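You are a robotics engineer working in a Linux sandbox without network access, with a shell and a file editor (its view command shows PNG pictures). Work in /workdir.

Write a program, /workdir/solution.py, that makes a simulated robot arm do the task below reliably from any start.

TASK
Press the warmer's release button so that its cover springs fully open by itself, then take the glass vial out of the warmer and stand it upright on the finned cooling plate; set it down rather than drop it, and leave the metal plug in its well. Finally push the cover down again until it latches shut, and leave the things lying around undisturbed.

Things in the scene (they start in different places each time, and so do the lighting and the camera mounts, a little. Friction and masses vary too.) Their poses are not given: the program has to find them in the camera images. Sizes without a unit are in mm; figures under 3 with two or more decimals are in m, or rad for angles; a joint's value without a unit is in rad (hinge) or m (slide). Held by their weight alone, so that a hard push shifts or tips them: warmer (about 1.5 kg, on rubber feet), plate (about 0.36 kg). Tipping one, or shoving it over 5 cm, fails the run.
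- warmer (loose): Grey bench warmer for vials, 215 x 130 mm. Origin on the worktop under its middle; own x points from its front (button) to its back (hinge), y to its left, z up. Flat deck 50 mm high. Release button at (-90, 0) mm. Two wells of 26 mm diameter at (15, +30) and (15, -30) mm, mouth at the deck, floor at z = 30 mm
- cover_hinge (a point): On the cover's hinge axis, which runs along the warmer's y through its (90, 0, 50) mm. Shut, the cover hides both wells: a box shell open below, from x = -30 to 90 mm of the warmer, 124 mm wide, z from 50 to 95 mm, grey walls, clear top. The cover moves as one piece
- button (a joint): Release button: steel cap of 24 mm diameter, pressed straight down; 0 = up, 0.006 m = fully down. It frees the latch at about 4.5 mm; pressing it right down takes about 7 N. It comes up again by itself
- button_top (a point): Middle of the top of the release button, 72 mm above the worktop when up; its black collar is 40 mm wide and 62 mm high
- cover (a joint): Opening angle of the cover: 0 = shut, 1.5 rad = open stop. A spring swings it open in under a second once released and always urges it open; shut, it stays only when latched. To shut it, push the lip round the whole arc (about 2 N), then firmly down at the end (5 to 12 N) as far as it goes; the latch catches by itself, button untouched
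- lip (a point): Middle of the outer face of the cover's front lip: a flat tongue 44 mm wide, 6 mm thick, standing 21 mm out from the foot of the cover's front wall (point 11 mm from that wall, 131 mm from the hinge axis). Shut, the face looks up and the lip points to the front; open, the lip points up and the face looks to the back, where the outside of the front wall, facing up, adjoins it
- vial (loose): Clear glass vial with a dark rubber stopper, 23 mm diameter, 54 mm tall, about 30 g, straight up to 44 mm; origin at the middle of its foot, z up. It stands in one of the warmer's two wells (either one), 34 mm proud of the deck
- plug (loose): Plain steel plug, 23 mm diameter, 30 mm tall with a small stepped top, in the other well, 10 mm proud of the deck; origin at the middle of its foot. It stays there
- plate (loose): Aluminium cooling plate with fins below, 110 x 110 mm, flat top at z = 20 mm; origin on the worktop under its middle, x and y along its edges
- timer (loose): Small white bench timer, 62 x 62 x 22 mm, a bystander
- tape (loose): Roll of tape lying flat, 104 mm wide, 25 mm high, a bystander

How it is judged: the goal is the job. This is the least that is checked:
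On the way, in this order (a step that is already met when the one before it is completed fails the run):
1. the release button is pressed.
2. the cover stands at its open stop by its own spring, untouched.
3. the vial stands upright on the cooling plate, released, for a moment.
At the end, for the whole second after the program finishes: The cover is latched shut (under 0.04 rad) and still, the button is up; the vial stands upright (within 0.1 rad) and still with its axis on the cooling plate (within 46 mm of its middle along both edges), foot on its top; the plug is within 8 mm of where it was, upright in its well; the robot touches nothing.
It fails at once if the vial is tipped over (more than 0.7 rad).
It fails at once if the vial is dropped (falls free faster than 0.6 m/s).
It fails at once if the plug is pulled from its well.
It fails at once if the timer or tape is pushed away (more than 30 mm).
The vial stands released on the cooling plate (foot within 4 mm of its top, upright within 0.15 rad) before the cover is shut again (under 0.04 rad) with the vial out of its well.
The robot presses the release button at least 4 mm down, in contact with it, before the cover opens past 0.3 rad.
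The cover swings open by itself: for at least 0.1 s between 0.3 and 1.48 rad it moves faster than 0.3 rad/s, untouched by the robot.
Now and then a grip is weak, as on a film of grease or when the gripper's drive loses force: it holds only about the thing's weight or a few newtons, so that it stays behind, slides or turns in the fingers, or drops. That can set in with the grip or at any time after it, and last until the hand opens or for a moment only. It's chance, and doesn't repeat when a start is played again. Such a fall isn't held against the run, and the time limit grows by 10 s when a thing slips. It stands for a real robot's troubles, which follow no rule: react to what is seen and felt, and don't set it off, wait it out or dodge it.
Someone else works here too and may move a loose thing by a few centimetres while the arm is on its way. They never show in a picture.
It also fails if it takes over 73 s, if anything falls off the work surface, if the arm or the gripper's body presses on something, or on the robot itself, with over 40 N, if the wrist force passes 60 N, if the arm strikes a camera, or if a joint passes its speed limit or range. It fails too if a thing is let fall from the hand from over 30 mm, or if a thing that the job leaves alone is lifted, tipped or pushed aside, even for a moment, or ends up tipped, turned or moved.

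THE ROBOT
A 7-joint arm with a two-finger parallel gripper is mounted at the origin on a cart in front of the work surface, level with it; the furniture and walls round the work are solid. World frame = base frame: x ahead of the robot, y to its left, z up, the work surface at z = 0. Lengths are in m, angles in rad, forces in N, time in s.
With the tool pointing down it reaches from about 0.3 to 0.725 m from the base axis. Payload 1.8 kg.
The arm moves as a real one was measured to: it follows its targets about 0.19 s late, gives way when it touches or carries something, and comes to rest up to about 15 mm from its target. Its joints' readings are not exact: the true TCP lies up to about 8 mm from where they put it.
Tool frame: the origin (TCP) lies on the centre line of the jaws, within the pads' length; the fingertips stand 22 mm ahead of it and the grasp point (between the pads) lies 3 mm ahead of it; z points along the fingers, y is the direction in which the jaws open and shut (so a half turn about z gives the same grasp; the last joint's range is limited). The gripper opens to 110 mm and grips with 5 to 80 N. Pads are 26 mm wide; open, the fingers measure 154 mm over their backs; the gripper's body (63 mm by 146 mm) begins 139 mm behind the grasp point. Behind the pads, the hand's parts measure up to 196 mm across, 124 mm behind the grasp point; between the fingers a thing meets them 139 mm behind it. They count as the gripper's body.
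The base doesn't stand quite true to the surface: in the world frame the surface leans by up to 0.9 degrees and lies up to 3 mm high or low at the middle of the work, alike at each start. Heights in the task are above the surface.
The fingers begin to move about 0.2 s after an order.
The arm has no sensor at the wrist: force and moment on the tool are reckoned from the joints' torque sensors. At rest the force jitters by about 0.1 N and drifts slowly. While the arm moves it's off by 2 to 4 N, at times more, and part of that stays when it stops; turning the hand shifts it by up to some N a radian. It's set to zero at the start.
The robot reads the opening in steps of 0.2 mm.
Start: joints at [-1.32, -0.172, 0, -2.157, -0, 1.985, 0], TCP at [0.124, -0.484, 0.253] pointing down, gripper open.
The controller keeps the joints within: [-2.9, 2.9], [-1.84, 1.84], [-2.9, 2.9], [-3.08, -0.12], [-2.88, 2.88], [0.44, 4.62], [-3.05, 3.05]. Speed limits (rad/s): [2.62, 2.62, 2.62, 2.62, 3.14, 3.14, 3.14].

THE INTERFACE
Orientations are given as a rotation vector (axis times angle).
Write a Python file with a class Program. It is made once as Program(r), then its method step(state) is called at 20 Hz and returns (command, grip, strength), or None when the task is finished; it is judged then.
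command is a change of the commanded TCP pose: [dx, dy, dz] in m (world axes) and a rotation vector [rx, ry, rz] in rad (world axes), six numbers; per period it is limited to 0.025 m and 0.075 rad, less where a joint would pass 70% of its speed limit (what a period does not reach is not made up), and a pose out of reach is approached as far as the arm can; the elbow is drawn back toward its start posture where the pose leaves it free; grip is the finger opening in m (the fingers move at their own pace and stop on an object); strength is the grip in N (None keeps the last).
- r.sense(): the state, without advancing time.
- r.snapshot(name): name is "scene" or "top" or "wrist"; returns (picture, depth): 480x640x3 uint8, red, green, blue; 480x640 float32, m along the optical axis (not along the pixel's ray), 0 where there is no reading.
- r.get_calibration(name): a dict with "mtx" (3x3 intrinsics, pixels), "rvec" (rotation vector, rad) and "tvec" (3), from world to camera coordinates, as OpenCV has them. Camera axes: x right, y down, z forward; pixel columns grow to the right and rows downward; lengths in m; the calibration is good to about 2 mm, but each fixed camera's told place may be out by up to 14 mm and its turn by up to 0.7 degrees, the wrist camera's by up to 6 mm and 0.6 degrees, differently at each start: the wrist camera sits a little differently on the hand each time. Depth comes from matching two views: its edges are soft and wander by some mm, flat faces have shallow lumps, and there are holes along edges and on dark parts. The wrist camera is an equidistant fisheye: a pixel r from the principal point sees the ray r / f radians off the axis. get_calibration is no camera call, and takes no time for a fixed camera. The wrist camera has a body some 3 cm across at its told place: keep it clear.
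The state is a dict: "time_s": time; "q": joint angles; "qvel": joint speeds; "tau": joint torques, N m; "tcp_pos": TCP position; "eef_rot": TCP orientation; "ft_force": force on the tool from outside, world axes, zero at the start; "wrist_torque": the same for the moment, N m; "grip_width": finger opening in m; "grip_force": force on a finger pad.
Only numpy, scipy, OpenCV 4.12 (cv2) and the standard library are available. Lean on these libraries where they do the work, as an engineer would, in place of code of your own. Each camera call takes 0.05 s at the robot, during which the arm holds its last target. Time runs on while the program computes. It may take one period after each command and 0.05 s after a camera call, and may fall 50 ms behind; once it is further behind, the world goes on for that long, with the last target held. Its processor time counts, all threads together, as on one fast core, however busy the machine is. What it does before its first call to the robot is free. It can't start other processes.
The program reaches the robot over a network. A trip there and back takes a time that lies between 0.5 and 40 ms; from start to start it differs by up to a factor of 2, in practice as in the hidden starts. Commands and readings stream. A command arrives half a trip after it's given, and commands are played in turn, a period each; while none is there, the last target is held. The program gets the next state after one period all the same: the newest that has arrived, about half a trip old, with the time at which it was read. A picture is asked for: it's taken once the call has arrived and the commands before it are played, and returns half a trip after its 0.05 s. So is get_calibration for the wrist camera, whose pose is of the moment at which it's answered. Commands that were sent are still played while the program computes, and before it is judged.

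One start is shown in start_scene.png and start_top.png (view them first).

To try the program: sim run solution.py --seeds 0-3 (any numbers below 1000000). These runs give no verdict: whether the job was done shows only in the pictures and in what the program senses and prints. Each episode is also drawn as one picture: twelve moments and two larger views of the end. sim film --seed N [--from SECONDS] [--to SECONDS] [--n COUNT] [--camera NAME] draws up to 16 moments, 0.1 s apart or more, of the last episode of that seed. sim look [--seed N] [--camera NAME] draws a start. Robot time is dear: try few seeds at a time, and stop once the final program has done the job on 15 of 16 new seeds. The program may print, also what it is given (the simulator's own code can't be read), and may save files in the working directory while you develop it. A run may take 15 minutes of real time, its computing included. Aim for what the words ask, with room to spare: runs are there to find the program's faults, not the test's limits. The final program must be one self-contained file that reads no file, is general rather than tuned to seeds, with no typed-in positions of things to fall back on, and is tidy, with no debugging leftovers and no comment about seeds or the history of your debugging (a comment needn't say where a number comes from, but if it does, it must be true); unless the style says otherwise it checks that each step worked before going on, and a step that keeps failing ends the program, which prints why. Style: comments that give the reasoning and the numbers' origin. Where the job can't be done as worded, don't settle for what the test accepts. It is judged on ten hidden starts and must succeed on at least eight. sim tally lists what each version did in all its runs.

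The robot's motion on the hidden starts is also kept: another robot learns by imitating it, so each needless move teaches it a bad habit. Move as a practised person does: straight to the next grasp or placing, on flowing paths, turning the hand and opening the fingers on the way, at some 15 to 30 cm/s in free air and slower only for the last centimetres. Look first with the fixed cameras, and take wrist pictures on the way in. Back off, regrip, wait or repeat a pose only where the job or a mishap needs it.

View /workdir/start_scene.png

View /workdir/start_top.png

```bash
cd /workdir; ls -la; sim --help; sim run --help; sim look --help; sim film --help; nproc; python3 -c "import numpy,scipy,cv2;print(numpy.__version__,scipy.__version__,cv2.__version__)"; python3 -c "import matplotlib"
```

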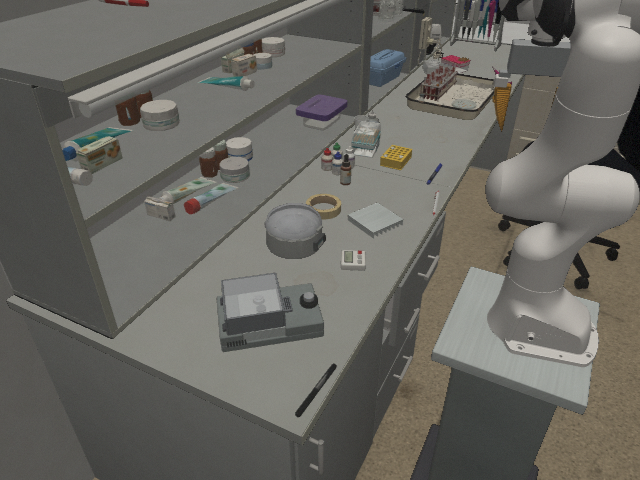

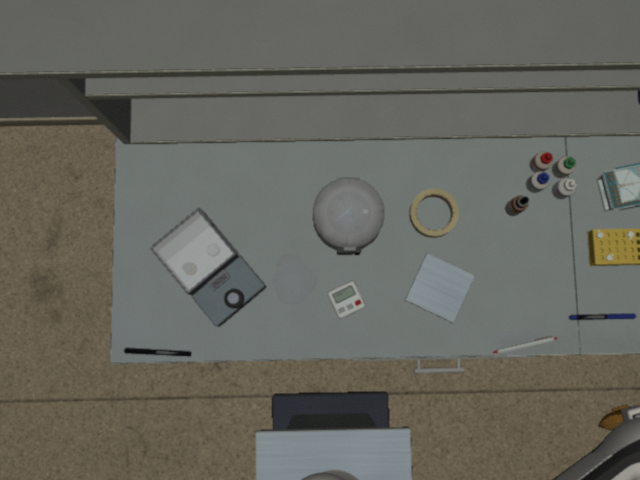

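```text
total 828
drwxr-xr-x  3 agent agent   4096 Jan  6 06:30 .
drwxr-xr-x 23 root  root    4096 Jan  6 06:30 ..
drwxr-xr-x  2 agent agent   4096 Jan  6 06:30 pics
-rw-r--r--  1 agent agent 464430 Jan  1  1970 start_scene.png
-rw-r--r--  1 agent agent 365584 Jan  1  1970 start_top.png
usage: sim [-h] {run,look,film,tally} ...

positional arguments:
  {run,look,film,tally}

options:
  -h, --help            show this help message and exit
usage: sim run [-h] [--seeds SEEDS] [--film] program

positional arguments:
  program

options:
  -h, --help     show this help message and exit
  --seeds SEEDS
  --film
usage: sim look [-h] [--seed SEED] [--camera CAMERA]

options:
  -h, --help       show this help message and exit
  --seed SEED
  --camera CAMERA
usage: sim film [-h] [--seed SEED] [--from START] [--to STOP] [--n N]
                [--camera CAMERA]

options:
  -h, --help       show this help message and exit
  --seed SEED
  --from START
  --to STOP
  --n N
  --camera CAMERA
4
2.3.5 1.16.1 4.12.0
Traceback (most recent call last):
  File "<string>", line 1, in <module>
    import matplotlib
ModuleNotFoundError: No module named 'matplotlib'
```

```bash
cd /workdir; for s in 1 2 3 4 5 6; do sim look --seed $s --camera top; done; sim look --seed 1 --camera wrist; sim look --seed 2; ls pics; sim tally
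```

```text
picture: /workdir/pics/look_1.png
picture: /workdir/pics/look_2.png
picture: /workdir/pics/look_3.png
picture: /workdir/pics/look_4.png
picture: /workdir/pics/look_5.png
picture: /workdir/pics/look_6.png
picture: /workdir/pics/look_7.png
picture: /workdir/pics/look_8.png
look_1.png
look_2.png
look_3.png
look_4.png
look_5.png
look_6.png
look_7.png
look_8.png
no runs yet
```

```bash
cd /workdir; python3 -c "
import cv2,numpy as np
I=[cv2.imread(f'pics/look_{i}.png') for i in range(1,9)]
print([i.shape for i in I])
I=[cv2.resize(i,(640,480)) for i in I]
cv2.imwrite('m.png',np.vstack([np.hstack(I[i:i+2]) for i in range(0,8,2)]))"
```

View /workdir/m.png

```text
[(480, 640, 3), (480, 640, 3), (480, 640, 3), (480, 640, 3), (480, 640, 3), (480, 640, 3), (480, 640, 3), (480, 640, 3)]
```

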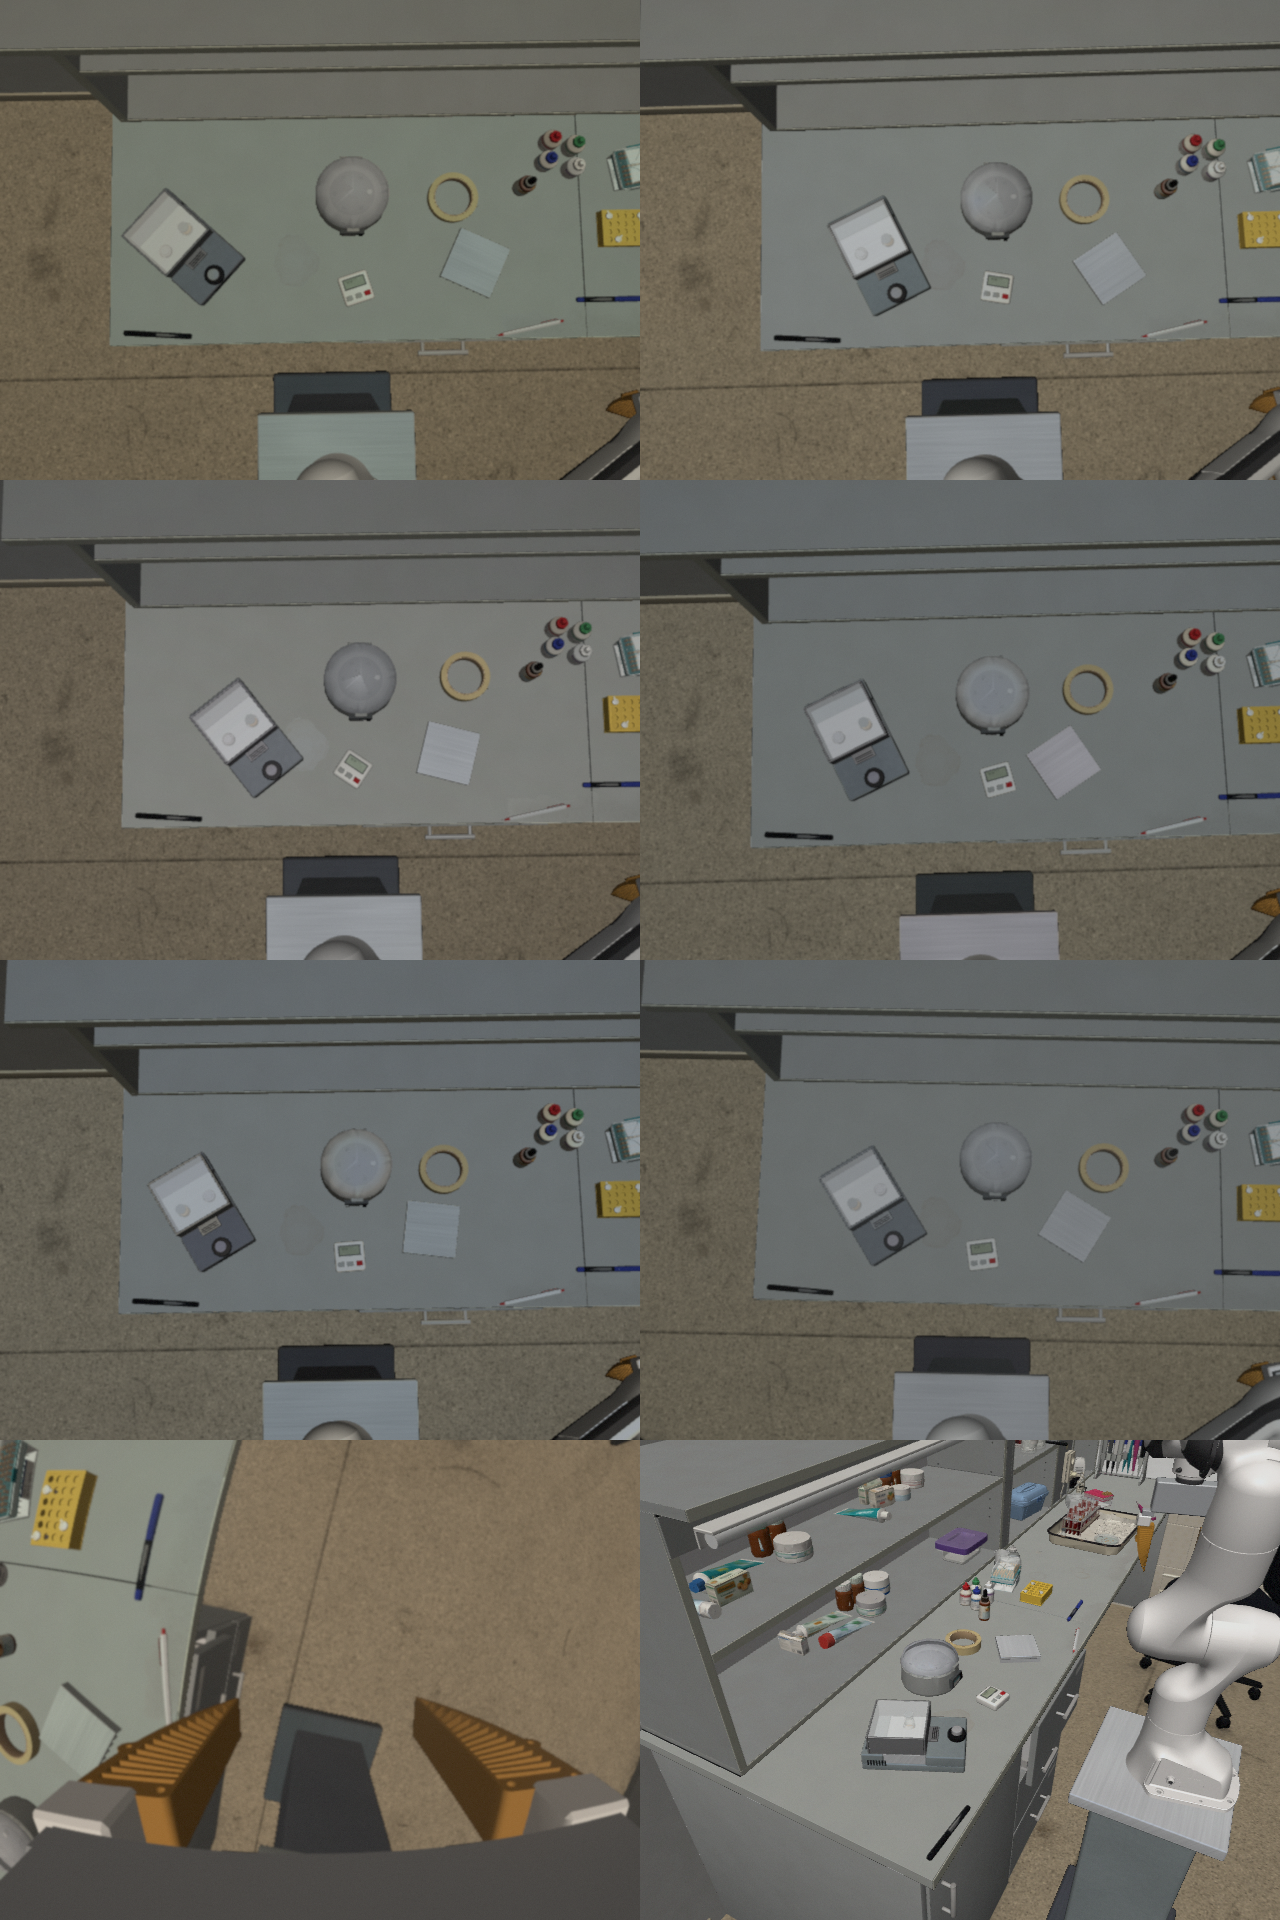

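```bash
cd /workdir; mkdir -p d; cat > cap.py <<'E'
import numpy as np, pickle, os, time
class Program:
    def __init__(s,r):
        s.r=r; o={'state':r.sense()}
        for n in ('top','scene','wrist'):
            o[n]=r.snapshot(n)+(r.get_calibration(n),)
        k=len([f for f in os.listdir('d') if f.startswith('cap')])
        pickle.dump(o,open(f'd/cap{k}_{os.getpid()}.pkl','wb'))
        print(o['state']); print([o[n][2] for n in ('top','scene','wrist')], r.sense()['time_s'])
    def step(s,st): return None
E
sim run cap.py --seeds 0-5; ls d
```

```text
seed 0: ran (1.49 s)
  peaks (forces smoothed over 0.04 s; joint_speed as a share of its limit): {'wrist_N': 0.06, 'joint_speed': 0.0}
  printed:
    {'time_s': 0.0, 'q': array([-1.31998604e+00, -1.71685102e-01,  6.56154226e-05, -2.15590873e+00,
           -1.17362823e-07,  1.98505408e+00,  1.09114316e-05]), 'qvel': array([-0.00075025,  0.00069204, -0.0004336 ,  0.00038099,  0.00022399,
            0.00103941, -0.00109024]), 'tau': array([ -0.19254398, -27.09056866,  -0.30385528,  24.94062638,
             0.72475715,   2.58727944,   0.06772881]), 'tcp_pos': array([ 0.12421522, -0.48470045,  0.25349922]), 'eef_rot': array([ 2.48148962e+00, -1.92576160e+00,  1.01949538e-03]), 'ft_force': array([0., 0., 0.]), 'wrist_torque': array([-0.00164468, -0.00106384, -0.00247385]), 'grip_force': 0.0, 'grip_width': 0.110445}
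    [{'mtx': array([[665.62814   ,   0.        , 329.06002476],
           [  0.        , 665.62814   , 248.85607772],
           [  0.        ,   0.        ,   1.        ]]), 'rvec': array([ 2.15808639, -2.16384278,  0.14027953]), 'tvec': array([0.03325509, 0.5147034 , 1.32954917])}, {'mtx': array([[529.01757261,   0.        , 317.61475991],
           [  0.        , 529.01757261, 236.50755981],
           [  0.        ,   0.        ,   1.        ]]), 'rvec': array([ 0.56719585, -2.55292622,  1.29535163]), 'tvec': array([0.42076555, 0.16622151, 1.12648976])}, {'mtx': array([[371.64829954,   0.        , 313.91113241],
           [  0.        , 371.64829954, 237.36755639],
           [  0.        ,   0.        ,   1.        ]]), 'rvec': array([-0.38705183,  3.07228143,  0.33207629]), 'tvec': array([0.01163775, 0.46205548, 0.56513643])}] 0.1917
seed 1: ran (1.49 s)
  peaks (forces smoothed over 0.04 s; joint_speed as a share of its limit): {'wrist_N': 0.06, 'joint_speed': 0.0}
  printed:
    {'time_s': 0.0, 'q': array([-1.31997914e+00, -1.71678773e-01,  5.59846561e-05, -2.15591560e+00,
            1.83344380e-06,  1.98507235e+00, -2.73840734e-06]), 'qvel': array([-0.00065662,  0.00092983,  0.00078803,  0.00093492,  0.00030437,
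            0.00055338, -0.00090679]), 'tau': array([ -0.18609121, -27.04255391,  -0.28077283,  24.99778258,
             0.76752809,   2.60572047,   0.06697703]), 'tcp_pos': array([ 0.12421526, -0.4847032 ,  0.25349441]), 'eef_rot': array([ 2.48149920e+00, -1.92574859e+00,  1.02907562e-03]), 'ft_force': array([0., 0., 0.]), 'wrist_torque': array([ 0.00244122, -0.00558541,  0.0016525 ]), 'grip_force': 0.0, 'grip_width': 0.110445}
    [{'mtx': array([[665.62814   ,   0.        , 329.06002476],
           [  0.        , 665.62814   , 248.85607772],
           [  0.        ,   0.        ,   1.        ]]), 'rvec': array([ 2.15268884, -2.19340313,  0.1139402 ]), 'tvec': array([0.03340103, 0.47126303, 1.33159424])}, {'mtx': array([[529.01757261,   0.        , 317.61475991],
           [  0.        , 529.01757261, 236.50755981],
           [  0.        ,   0.        ,   1.        ]]), 'rvec': array([ 0.63486459, -2.52925445,  1.28781405]), 'tvec': array([0.47618144, 0.17283214, 1.11706341])}, {'mtx': array([[371.64829954,   0.        , 313.91113241],
           [  0.        , 371.64829954, 237.36755639],
           [  0.        ,   0.        ,   1.        ]]), 'rvec': array([-0.38705183,  3.07228143,  0.33207629]), 'tvec': array([0.01163518, 0.46205582, 0.56513403])}] 0.1917
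seed 2: ran (1.48 s)
  peaks (forces smoothed over 0.04 s; joint_speed as a share of its limit): {'wrist_N': 0.06, 'joint_speed': 0.0}
  printed:
    {'time_s': 0.0, 'q': array([-1.31996984e+00, -1.71678536e-01,  6.04261940e-05, -2.15590937e+00,
           -5.67991241e-06,  1.98507789e+00,  1.86390215e-06]), 'qvel': array([ 2.89201056e-04,  1.18530953e-03,  4.80418164e-04, -8.58155745e-05,
            2.25322954e-04,  2.26667758e-04, -1.10472065e-03]), 'tau': array([-1.93410187e-01, -2.70866260e+01, -3.52534685e-01,  2.49401026e+01,
            7.37911303e-01,  2.59053813e+00,  1.57932551e-02]), 'tcp_pos': array([ 0.12422098, -0.48470618,  0.25349773]), 'eef_rot': array([ 2.48150049e+00, -1.92572556e+00,  1.03603528e-03]), 'ft_force': array([0., 0., 0.]), 'wrist_torque': array([ 0.00061481,  0.00320752, -0.00174694]), 'grip_force': 0.0, 'grip_width': 0.110445}
    [{'mtx': array([[665.62814   ,   0.        , 329.06002476],
           [  0.        , 665.62814   , 248.85607772],
           [  0.        ,   0.        ,   1.        ]]), 'rvec': array([ 2.1235588 , -2.18978523,  0.13184149]), 'tvec': array([0.03701698, 0.50101871, 1.35788543])}, {'mtx': array([[529.01757261,   0.        , 317.61475991],
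           [  0.        , 529.01757261, 236.50755981],
           [  0.        ,   0.        ,   1.        ]]), 'rvec': array([ 0.62894863, -2.54276559,  1.28826027]), 'tvec': array([0.43297947, 0.1709444 , 1.12651661])}, {'mtx': array([[371.64829954,   0.        , 313.91113241],
           [  0.        , 371.64829954, 237.36755639],
           [  0.        ,   0.        ,   1.        ]]), 'rvec': array([-0.38705171,  3.07228149,  0.33207633]), 'tvec': array([0.01163945, 0.46206206, 0.56512922])}] 0.1833
seed 3: ran (1.49 s)
  peaks (forces smoothed over 0.04 s; joint_speed as a share of its limit): {'wrist_N': 0.06, 'joint_speed': 0.0}
  printed:
    {'time_s': 0.0, 'q': array([-1.31997654e+00, -1.71679779e-01,  5.35287116e-05, -2.15591016e+00,
            1.11279321e-05,  1.98506871e+00,  4.04150070e-06]), 'qvel': array([-4.50302127e-05,  1.31168167e-03, -2.96663910e-05,  6.32679859e-05,
           -8.48929949e-05, -3.22244360e-04, -1.18822157e-03]), 'tau': array([ -0.14466269, -27.06612204,  -0.32746671,  24.89625304,
             0.73666301,   2.6184071 ,   0.07699791]), 'tcp_pos': array([ 0.12421802, -0.48470362,  0.25349717]), 'eef_rot': array([ 2.48149345e+00, -1.92576469e+00,  1.04116789e-03]), 'ft_force': array([0., 0., 0.]), 'wrist_torque': array([-0.00162474, -0.00225868, -0.00345392]), 'grip_force': 0.0, 'grip_width': 0.110445}
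    [{'mtx': array([[665.62814   ,   0.        , 329.06002476],
           [  0.        , 665.62814   , 248.85607772],
           [  0.        ,   0.        ,   1.        ]]), 'rvec': array([ 2.15675075, -2.18249287,  0.1225727 ]), 'tvec': array([0.01839667, 0.4920093 , 1.35822396])}, {'mtx': array([[529.01757261,   0.        , 317.61475991],
           [  0.        , 529.01757261, 236.50755981],
           [  0.        ,   0.        ,   1.        ]]), 'rvec': array([ 0.65989868, -2.53151473,  1.3102606 ]), 'tvec': array([0.44712123, 0.19627834, 1.13146442])}, {'mtx': array([[371.64829954,   0.        , 313.91113241],
           [  0.        , 371.64829954, 237.36755639],
           [  0.        ,   0.        ,   1.        ]]), 'rvec': array([-0.38705183,  3.07228143,  0.33207629]), 'tvec': array([0.01163869, 0.46205664, 0.56513567])}] 0.1917
seed 4: ran (1.52 s)
  peaks (forces smoothed over 0.04 s; joint_speed as a share of its limit): {'wrist_N': 0.06, 'joint_speed': 0.0}
  printed:
    {'time_s': 0.0, 'q': array([-1.31997751e+00, -1.71678482e-01,  5.84761109e-05, -2.15590462e+00,
            3.27399284e-06,  1.98506824e+00, -1.09444988e-05]), 'qvel': array([-2.95078426e-04,  6.72882484e-04, -1.97264625e-04,  5.31999998e-04,
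            1.60684145e-04, -6.09113246e-05, -1.18988175e-03]), 'tau': array([-1.76179257e-01, -2.71254846e+01, -3.45012860e-01,  2.49489080e+01,
            7.14820497e-01,  2.65374859e+00,  4.16168551e-03]), 'tcp_pos': array([ 0.12421834, -0.48470559,  0.2534991 ]), 'eef_rot': array([ 2.48150784e+00, -1.92573202e+00,  1.03809993e-03]), 'ft_force': array([0., 0., 0.]), 'wrist_torque': array([ 0.00641537, -0.00460778,  0.00688937]), 'grip_force': 0.0, 'grip_width': 0.110445}
    [{'mtx': array([[665.62814   ,   0.        , 329.06002476],
           [  0.        , 665.62814   , 248.85607772],
           [  0.        ,   0.        ,   1.        ]]), 'rvec': array([ 2.12022507, -2.20032761,  0.14769899]), 'tvec': array([0.03377085, 0.50962579, 1.31103279])}, {'mtx': array([[529.01757261,   0.        , 317.61475991],
           [  0.        , 529.01757261, 236.50755981],
           [  0.        ,   0.        ,   1.        ]]), 'rvec': array([ 0.63798331, -2.54715962,  1.29801596]), 'tvec': array([0.44875508, 0.18857045, 1.15259886])}, {'mtx': array([[371.64829954,   0.        , 313.91113241],
           [  0.        , 371.64829954, 237.36755639],
           [  0.        ,   0.        ,   1.        ]]), 'rvec': array([-0.38705164,  3.07228153,  0.33207605]), 'tvec': array([0.01163252, 0.46205443, 0.56513385])}] 0.2083
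seed 5: ran (1.51 s)
  peaks (forces smoothed over 0.04 s; joint_speed as a share of its limit): {'wrist_N': 0.06, 'joint_speed': 0.0}
  printed:
    {'time_s': 0.0, 'q': array([-1.31997602e+00, -1.71685805e-01,  5.66804510e-05, -2.15592069e+00,
            4.58586147e-06,  1.98505956e+00, -1.30361148e-05]), 'qvel': array([-0.00042401,  0.00038964,  0.00029141,  0.00037101,  0.00019735,
           -0.00074022, -0.00156112]), 'tau': array([ -0.15615242, -27.13714654,  -0.30100657,  24.87415212,
             0.70615612,   2.57861375,   0.08732291]), 'tcp_pos': array([ 0.12421639, -0.48469705,  0.2534944 ]), 'eef_rot': array([ 2.48151846e+00, -1.92573771e+00,  1.01793649e-03]), 'ft_force': array([0., 0., 0.]), 'wrist_torque': array([-0.00054217,  0.00145122,  0.00232633]), 'grip_force': 0.0, 'grip_width': 0.110445}
    [{'mtx': array([[665.62814   ,   0.        , 329.06002476],
           [  0.        , 665.62814   , 248.85607772],
           [  0.        ,   0.        ,   1.        ]]), 'rvec': array([ 2.12837771, -2.18265729,  0.15398412]), 'tvec': array([0.02855888, 0.50067383, 1.3434584 ])}, {'mtx': array([[529.01757261,   0.        , 317.61475991],
           [  0.        , 529.01757261, 236.50755981],
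           [  0.        ,   0.        ,   1.        ]]), 'rvec': array([ 0.63160505, -2.5027792 ,  1.32569092]), 'tvec': array([0.47307444, 0.20387851, 1.12615133])}, {'mtx': array([[371.64829954,   0.        , 313.91113241],
           [  0.        , 371.64829954, 237.36755639],
           [  0.        ,   0.        ,   1.        ]]), 'rvec': array([-0.38705173,  3.07228152,  0.33207631]), 'tvec': array([0.01164142, 0.46206183, 0.56513106])}] 0.2
6 run
cap0_983.pkl
cap1_984.pkl
cap2_986.pkl
cap3_982.pkl
cap4_1017.pkl
cap5_1014.pkl
```

```bash
cd /workdir; cat > v1.py <<'E'
import pickle,glob,numpy as np,cv2
from scipy.spatial.transform import Rotation as Ro
np.set_printoptions(precision=4,suppress=True)
def cloud(dep,c,fish=False):
    K=c['mtx'];v,u=np.mgrid[:480,:640]
    x=(u-K[0,2])/K[0,0];y=(v-K[1,2])/K[1,1]
    if fish:
        r=np.hypot(x,y)+1e-9;s=np.tan(np.minimum(r,1.5))/r;x=x*s;y=y*s
    P=np.dstack([x*dep,y*dep,dep]);R=Ro.from_rotvec(c['rvec']).as_matrix()
    return (P-c['tvec'])@R
if __name__=='__main__':
  rows=[]
  for f in sorted(glob.glob('d/cap*'))[:2]:
    o=pickle.load(open(f,'rb'))
    for n in ('top','scene','wrist'):
        im,dep,c=o[n];R=Ro.from_rotvec(c['rvec']).as_matrix();print(n,-R.T@c['tvec'])
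    st=o['state'];Rt=Ro.from_rotvec(st['eef_rot']).as_matrix()
    print(Rt,Rt.T@(-R.T@c['tvec']-st['tcp_pos']),Rt.T@R.T)
    row=[]
    for n,sl in (('top',np.s_[130:370,90:530]),('scene',np.s_[140:380,130:570])):
        im,dep,c=o[n];P=cloud(dep,c)
        h=cv2.applyColorMap(np.clip((P[...,2]+.02)/.13*255,0,255).astype('uint8'),cv2.COLORMAP_TURBO);h[dep==0]=0
        rows.append(cv2.resize(np.hstack([im[sl][...,::-1],h[sl]]),None,fx=2,fy=2,interpolation=cv2.INTER_NEAREST))
  cv2.imwrite('m.png',np.vstack(rows))
  im,dep,c=o['wrist'];P=(cloud(dep,c,True)-st['tcp_pos'])@Rt
  h=cv2.applyColorMap(np.clip((dep)/.4*255,0,255).astype('uint8'),cv2.COLORMAP_TURBO);h[dep==0]=0
  cv2.imwrite('m2.png',np.hstack([im[...,::-1],h]))
  for (u,v) in [(235,268),(232,290),(420,268),(425,290),(200,300),(450,300),(160,370),(500,370),(320,440)]: print(u,v,dep[v,u],P[v,u])
E
python3 v1.py
```

View /workdir/m.png

View /workdir/m2.png

```text
top [0.3377 0.0334 1.3716]
scene [0.028  0.9297 0.7996]
wrist [ 0.1534 -0.5513  0.4533]
[[ 0.2483 -0.9687  0.0002]
 [-0.9687 -0.2483 -0.0008]
 [ 0.0008  0.     -1.    ]] [ 0.072  -0.0117 -0.1998] [[-0.0002 -0.9767 -0.2145]
 [ 1.     -0.0003  0.0003]
 [-0.0004 -0.2145  0.9767]]
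top [0.3307 0.0222 1.4094]
scene [0.0011 0.9151 0.8052]
wrist [ 0.1534 -0.5514  0.4533]
[[ 0.2483 -0.9687  0.0002]
 [-0.9687 -0.2483 -0.0008]
 [ 0.0008  0.     -1.    ]] [ 0.072  -0.0117 -0.1998] [[-0.0002 -0.9767 -0.2146]
 [ 1.     -0.0003  0.0003]
 [-0.0004 -0.2146  0.9767]]
235 268 0.2144455 [ 0.0084 -0.058   0.0059]
232 290 0.1854932 [ 0.0059 -0.0535 -0.0243]
420 268 0.0 [ 0.072  -0.0117 -0.1998]
425 290 0.22269304 [-0.0078  0.0575  0.0107]
200 300 0.16376647 [ 0.0087 -0.064  -0.046 ]
450 300 0.1764563 [ 0.0034  0.0567 -0.0342]
160 370 0.11147051 [ 0.0048 -0.0631 -0.1004]
500 370 0.117878854 [-0.0005  0.0561 -0.095 ]
320 440 0.063993156 [ 0.0203 -0.0105 -0.1456]
```

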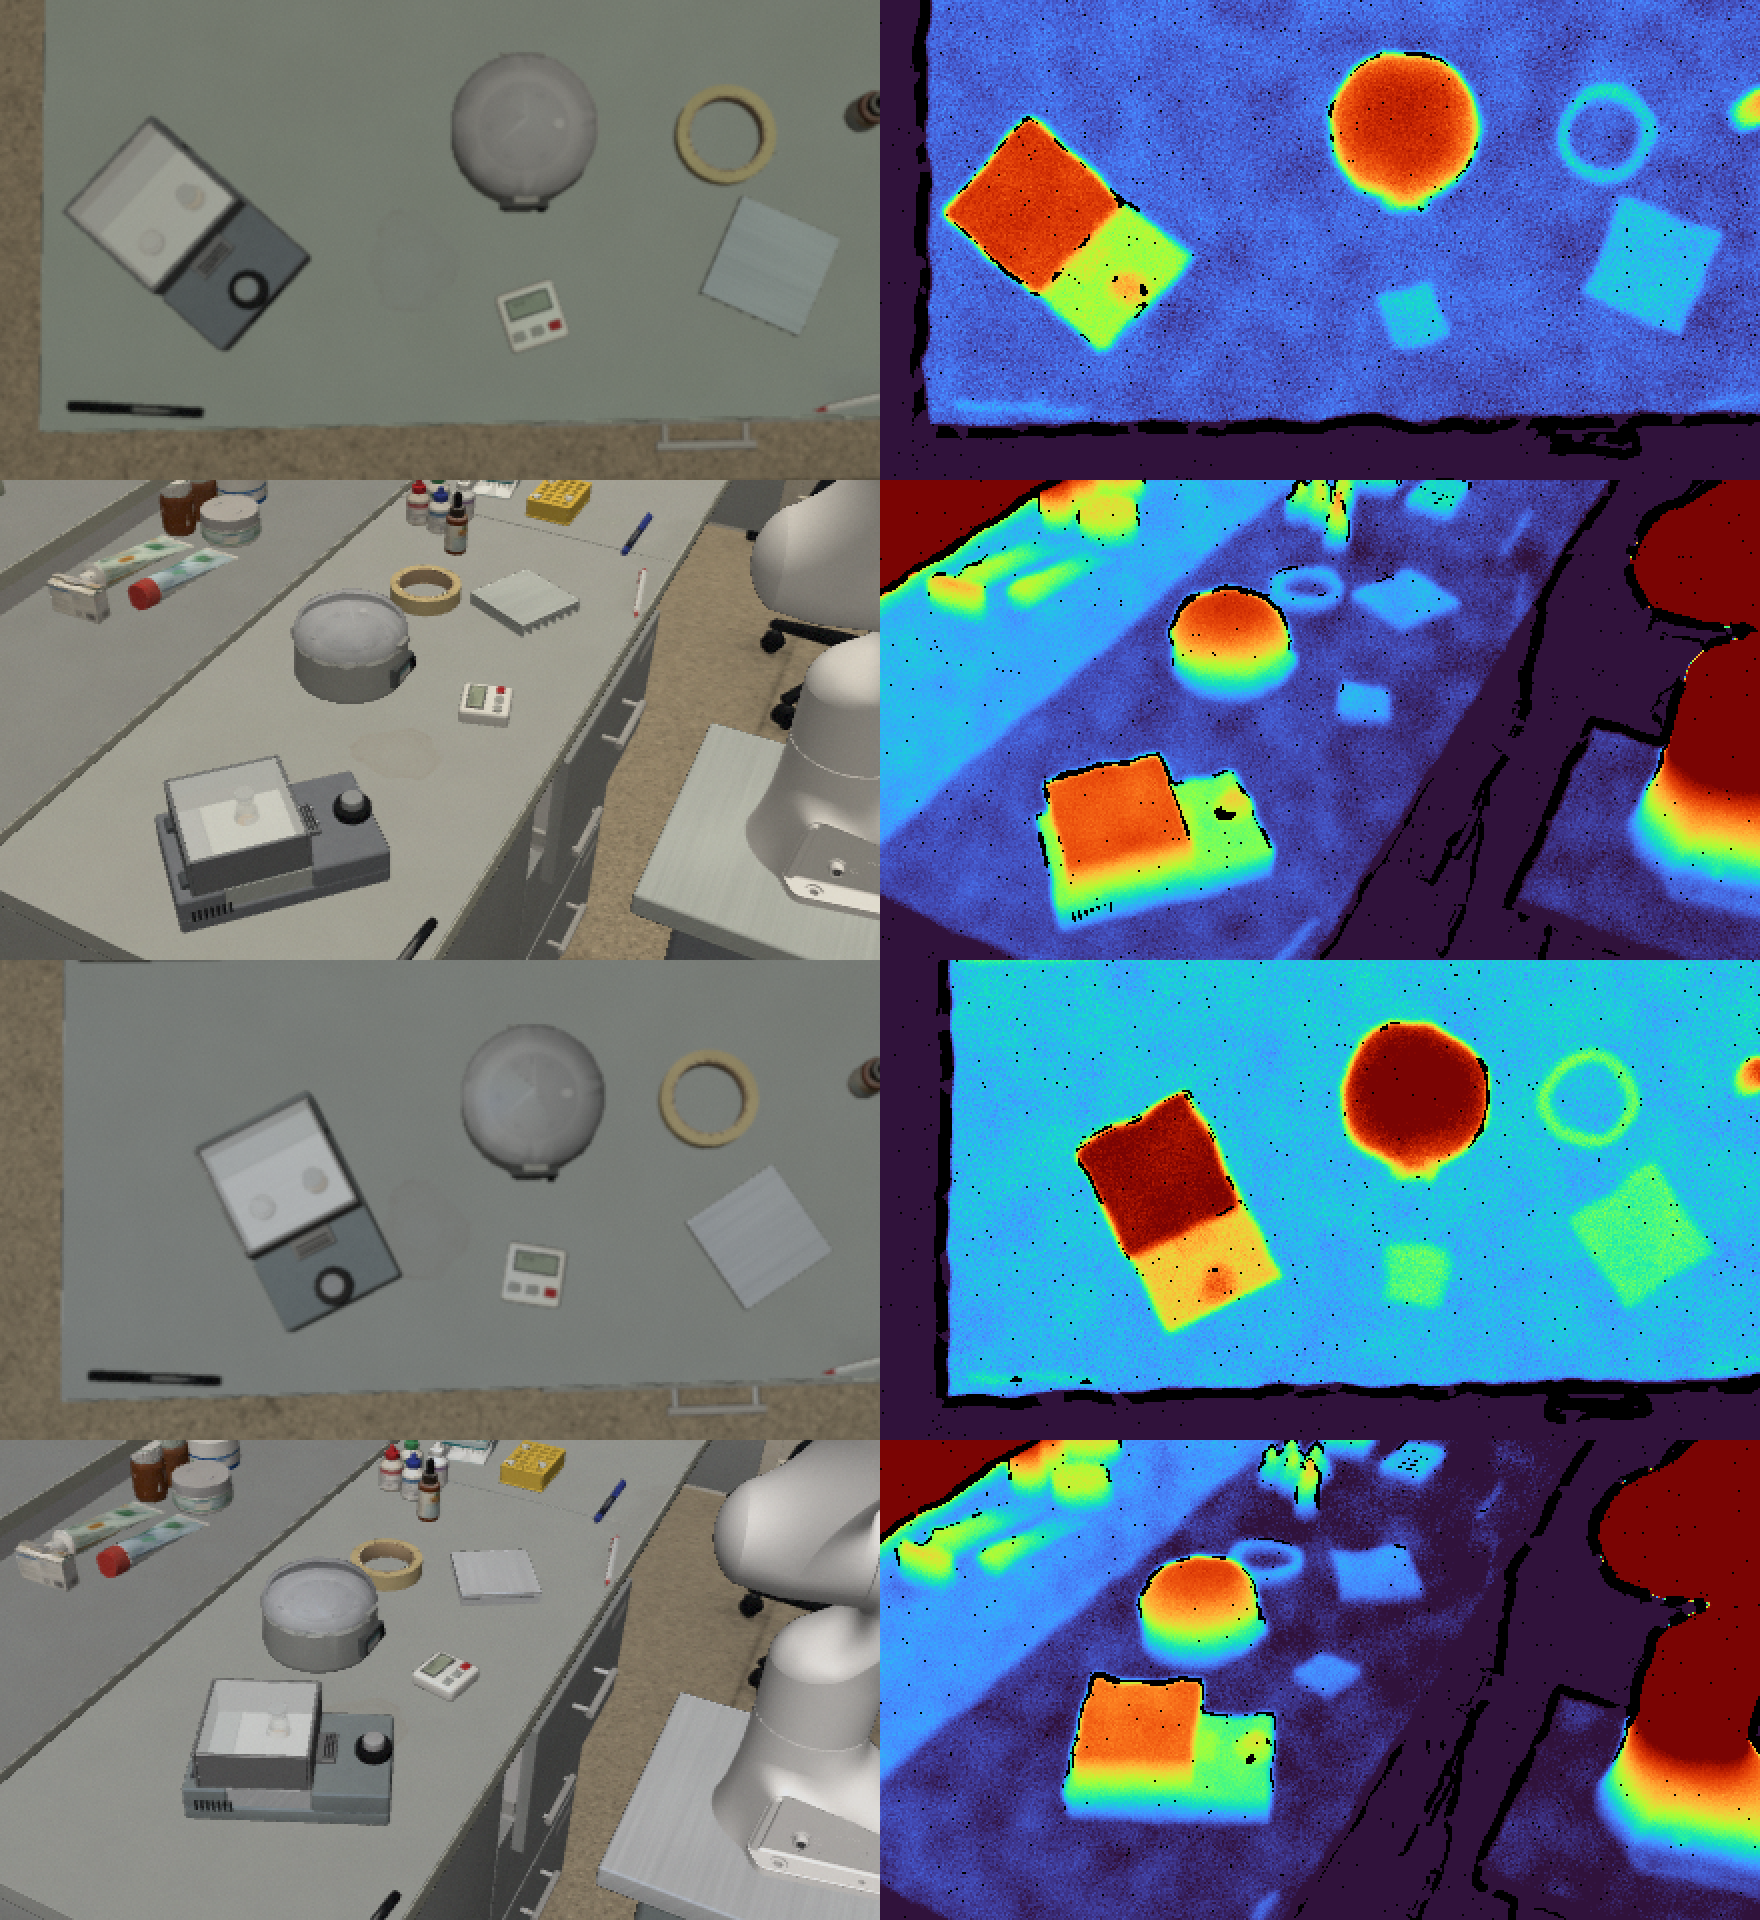

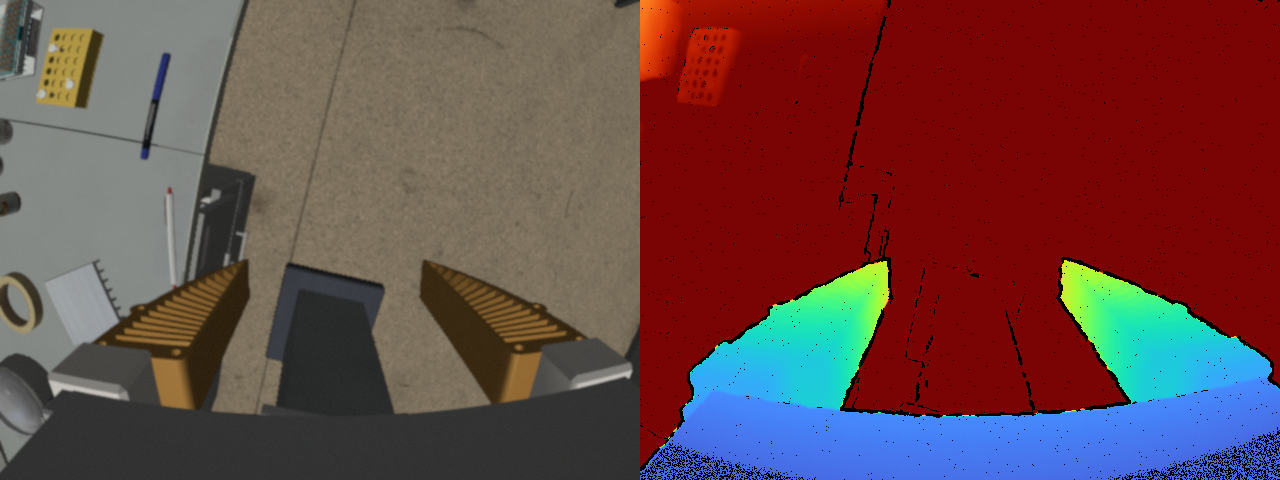

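```bash
cd /workdir; cat > v2.py <<'E'
from v1 import *
fs=sorted(glob.glob('d/cap*'))
o=pickle.load(open(fs[0],'rb'))
img=np.zeros((800,1800,3),'uint8')
for n,col in (('top',(0,255,0)),('scene',(0,0,255))):
    im,dep,c=o[n];P=cloud(dep,c)[dep>0]
    Q=P[(P[:,1]>-.35)&(P[:,1]<.6)&(P[:,0]>0.15)&(P[:,0]<1.1)&(P[:,2]>-.05)&(P[:,2]<.74)]
    img[(749-Q[:,2]*1000).astype(int),(Q[:,0]*1000-150).astype(int)]=col
    Q=P[(P[:,1]>-.1)&(P[:,1]<.7)&(P[:,0]>0.15)&(P[:,0]<.95)&(P[:,2]>.03)&(P[:,2]<.74)]
    img[(699-Q[:,1]*1000).astype(int),(Q[:,0]*1000-150+1000).astype(int)]=col
for k in range(2,11): cv2.line(img,(k*100-150,0),(k*100-150,799),(90,90,90));cv2.putText(img,str(k/10),(k*100-150,790),0,.5,(255,255,255))
for k in range(8): cv2.line(img,(0,749-k*100),(1800,749-k*100),(90,90,90))
cv2.imwrite('m.png',img)
R=[]
for f in fs:
    o=pickle.load(open(f,'rb'));im=o['wrist'][0][...,::-1]
    R.append(cv2.resize(np.hstack([im[240:340,180:280],im[240:340,390:490]]),None,fx=4,fy=4,interpolation=cv2.INTER_NEAREST))
cv2.imwrite('m2.png',np.vstack([np.hstack(R[i:i+2]) for i in (0,2,4)]))
E
python3 v2.py
```

View /workdir/m.png

View /workdir/m2.png

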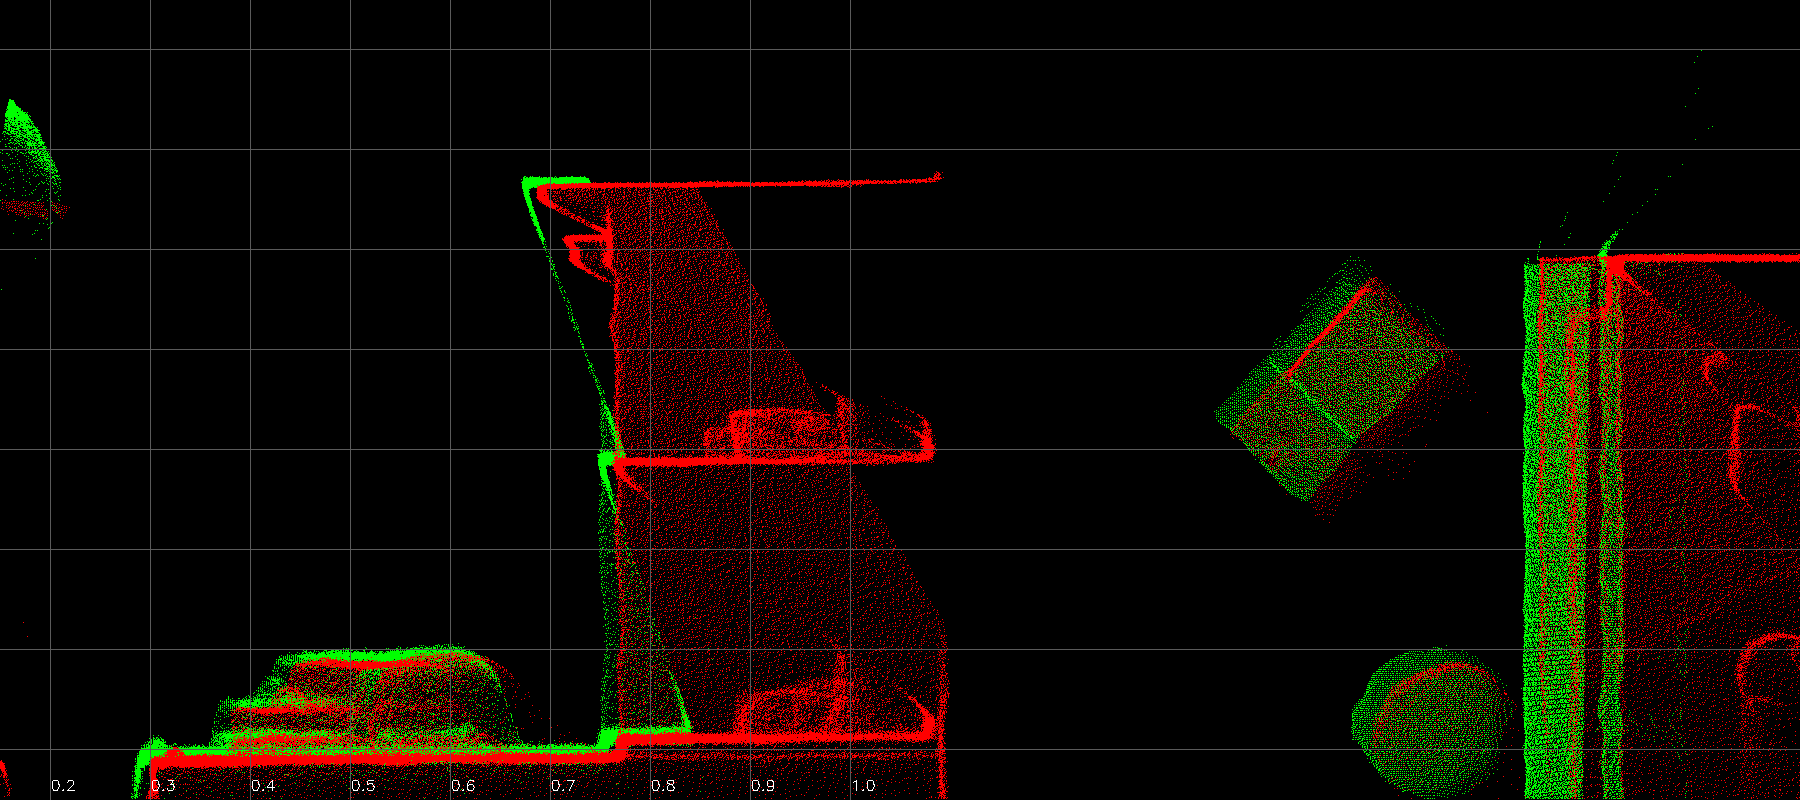

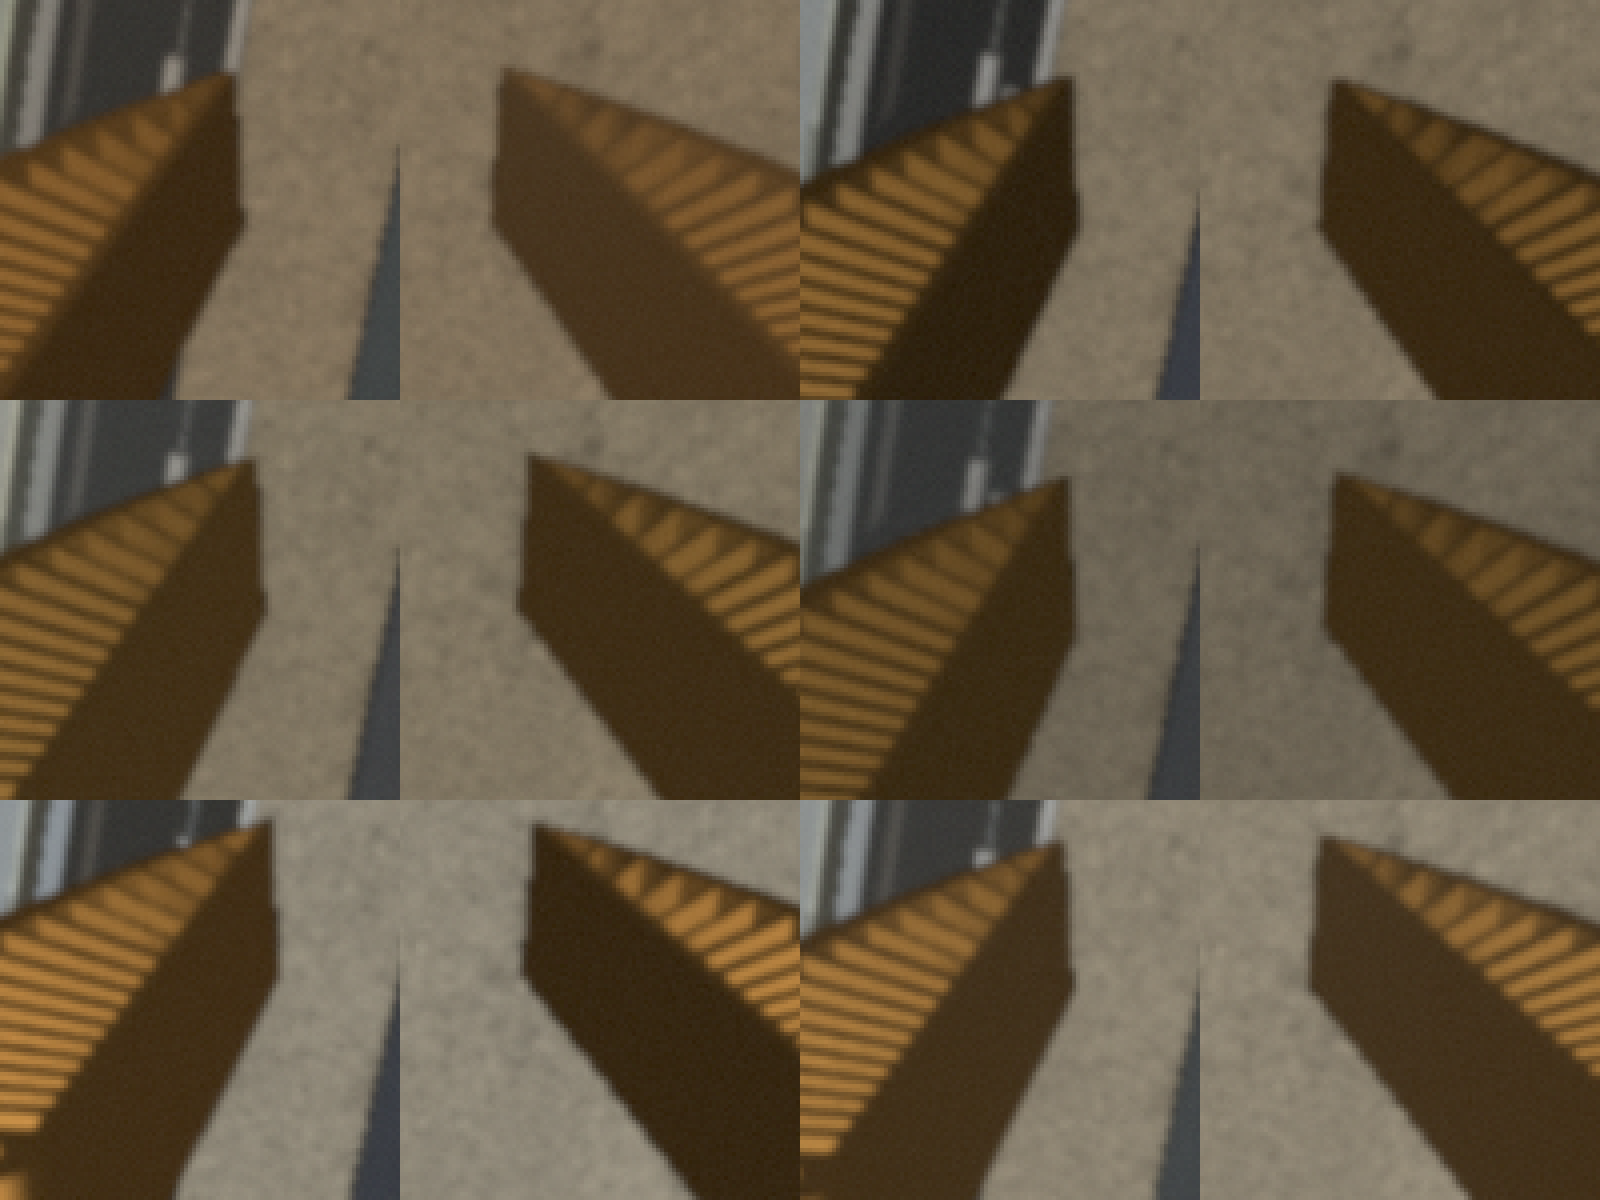

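```bash
cd /workdir; cat > ex.py <<'E'
import numpy as np, pickle, os, cv2
from scipy.spatial.transform import Rotation as Ro
def cloud(dep,c):
    K=c['mtx'];v,u=np.mgrid[:480,:640]
    x=(u-K[0,2])/K[0,0];y=(v-K[1,2])/K[1,1]
    P=np.dstack([x*dep,y*dep,dep]);R=Ro.from_rotvec(c['rvec']).as_matrix()
    return ((P-c['tvec'])@R)[dep>0]
def down(y): return Ro.from_euler('z',y)*Ro.from_euler('x',np.pi)
class Program:
    def __init__(s,r):
        s.r=r;s.s=r.sense();s.log=[];s.pics=[];s.g=.11;s.F=20
        s.p=s.s['tcp_pos'].copy();s.R=Ro.from_rotvec(s.s['eef_rot']);s.ref=s.p.copy();s.yaw=-1.32;s.job=s.run();s.tag=''
    def snap(s,n):
        im,d=s.r.snapshot(n);c=s.r.get_calibration(n);s.pics.append((s.tag,n,im,d,c,s.s,s.r.sense()));return im,d,c
    def go(s,p,yaw,T,snaps=(),polar=False):
        a=s.ref.copy();y0=s.yaw;n=int(T*20)
        for i in range(1,n+1):
            u=i/n;u=u**3*(10-15*u+6*u*u)
            s.ref=a+(p-a)*u;s.yaw=y0+(yaw-y0)*u
            if polar:
                r=np.hypot(*a[:2])*(1-u)+u*np.hypot(*p[:2]);t=np.arctan2(a[1],a[0])*(1-u)+u*np.arctan2(p[1],p[0]);s.ref[:2]=r*np.cos(t),r*np.sin(t)
            if i in snaps:s.snap('wrist')
            yield
    def wait(s,T):
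        for i in range(int(T*20)):yield
    def run(s):
        s.snap('wrist');im,d,c=s.snap('top');P=cloud(d,c)
        P=P[(P[:,0]>.3)&(P[:,0]<.68)&(abs(P[:,1])<.5)];h=P[:,2]-np.median(P[:,2])
        m=(h>.03)&(P[:,1]>.1);(cx,cy),(a,b),t=cv2.minAreaRect(P[m,:2].astype('f4'));t=np.radians(t if a>b else t+90);t=(t+np.pi/2)%np.pi-np.pi/2
        print(cx,cy,a,b,t)
        m=(h>.012)&(h<.03)&(P[:,1]<-.1)&(P[:,1]>-.36)&(P[:,0]<.5)&(P[:,0]>.34);pl=np.median(P[m],0)
        W=lambda x,y,z:np.array([cx+x*np.cos(t)-y*np.sin(t),cy+x*np.sin(t)+y*np.cos(t),z+.022])
        s.tag='approach';s.g=0
        yield from s.go(W(-.09,0,.14),t,4.5,(65,75),True);yield from s.wait(.6);s.snap('wrist')
        s.tag='hover';yield from s.go(W(-.09,0,.095),t,.8);yield from s.wait(.6);s.snap('wrist')
        s.tag='press';f0=s.s['ft_force'].copy()
        for i in range(70):
            s.ref[2]-=.001;yield
            if s.s['ft_force'][2]-f0[2]>14:break
        s.tag='hold';yield from s.wait(.8);s.snap('wrist')
        s.tag='up';yield from s.go(W(-.09,0,.13),t,.8);s.g=.05;s.snap('wrist');s.snap('top');s.snap('scene')
        s.tag='vial';yield from s.go(W(.015,.03,.12),t,1);yield from s.wait(.8);s.snap('wrist')
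        s.tag='vial2';yield from s.go(W(.015,-.03,.11),t,1);yield from s.wait(.8);s.snap('wrist')
        s.tag='small'
        for k in range(3):
            for j in range(4):
                s.ref[k]+=.002;yield from s.wait(.4)
        s.tag='plate';yield from s.go(np.r_[pl[:2],.15],np.arctan2(pl[1],pl[0]),3,(35,45),True);yield from s.wait(.5);s.snap('wrist')
        s.g=0;s.tag='back';yield from s.go(W(0,0,.23),t,3,(45,),True);s.snap('wrist')
        s.tag='lip';yield from s.go(W(.11,0,.22),t,1);yield from s.wait(.5);s.snap('wrist');s.snap('scene')
    def step(s,st):
        s.s=st
        try:next(s.job)
        except StopIteration:
            pickle.dump((s.log,s.pics),open(f'd/ex_{os.getpid()}.pkl','wb'));print(os.getpid());return None
        R=down(s.yaw);cmd=np.r_[s.ref-s.p,(R*s.R.inv()).as_rotvec()];s.p=s.ref.copy();s.R=R
        s.log.append((s.tag,s.ref.copy(),s.yaw,st))
        return cmd,s.g,s.F
E
sim run ex.py --seeds 1-2; ls pics
```

```text
seed 1: ran (28.63 s, 0.07 s of it while the program computed)
  peaks (forces smoothed over 0.04 s; joint_speed as a share of its limit): {'wrist_N': 21.02, 'joint_speed': 0.41}
  printed:
    0.5243537425994873 0.2713942527770996 0.31126663088798523 0.3415929973125458 -1.5707753165401792
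    1113
seed 2: ran (29.57 s)
  peaks (forces smoothed over 0.04 s; joint_speed as a share of its limit): {'wrist_N': 16.71, 'joint_speed': 0.27}; upsets: ['plate was moved 19 mm at 2.3 s']
  printed:
    0.4940584897994995 0.2113046646118164 0.22248542308807373 0.13808707892894745 0.42985933352157657
    1114
seed 1 drawn, picture: /workdir/pics/film_8_1.png
seed 2 drawn, picture: /workdir/pics/film_8_2.png
2 run
film_8_1.png
film_8_2.png
look_1.png
look_2.png
look_3.png
look_4.png
look_5.png
look_6.png
look_7.png
look_8.png
```

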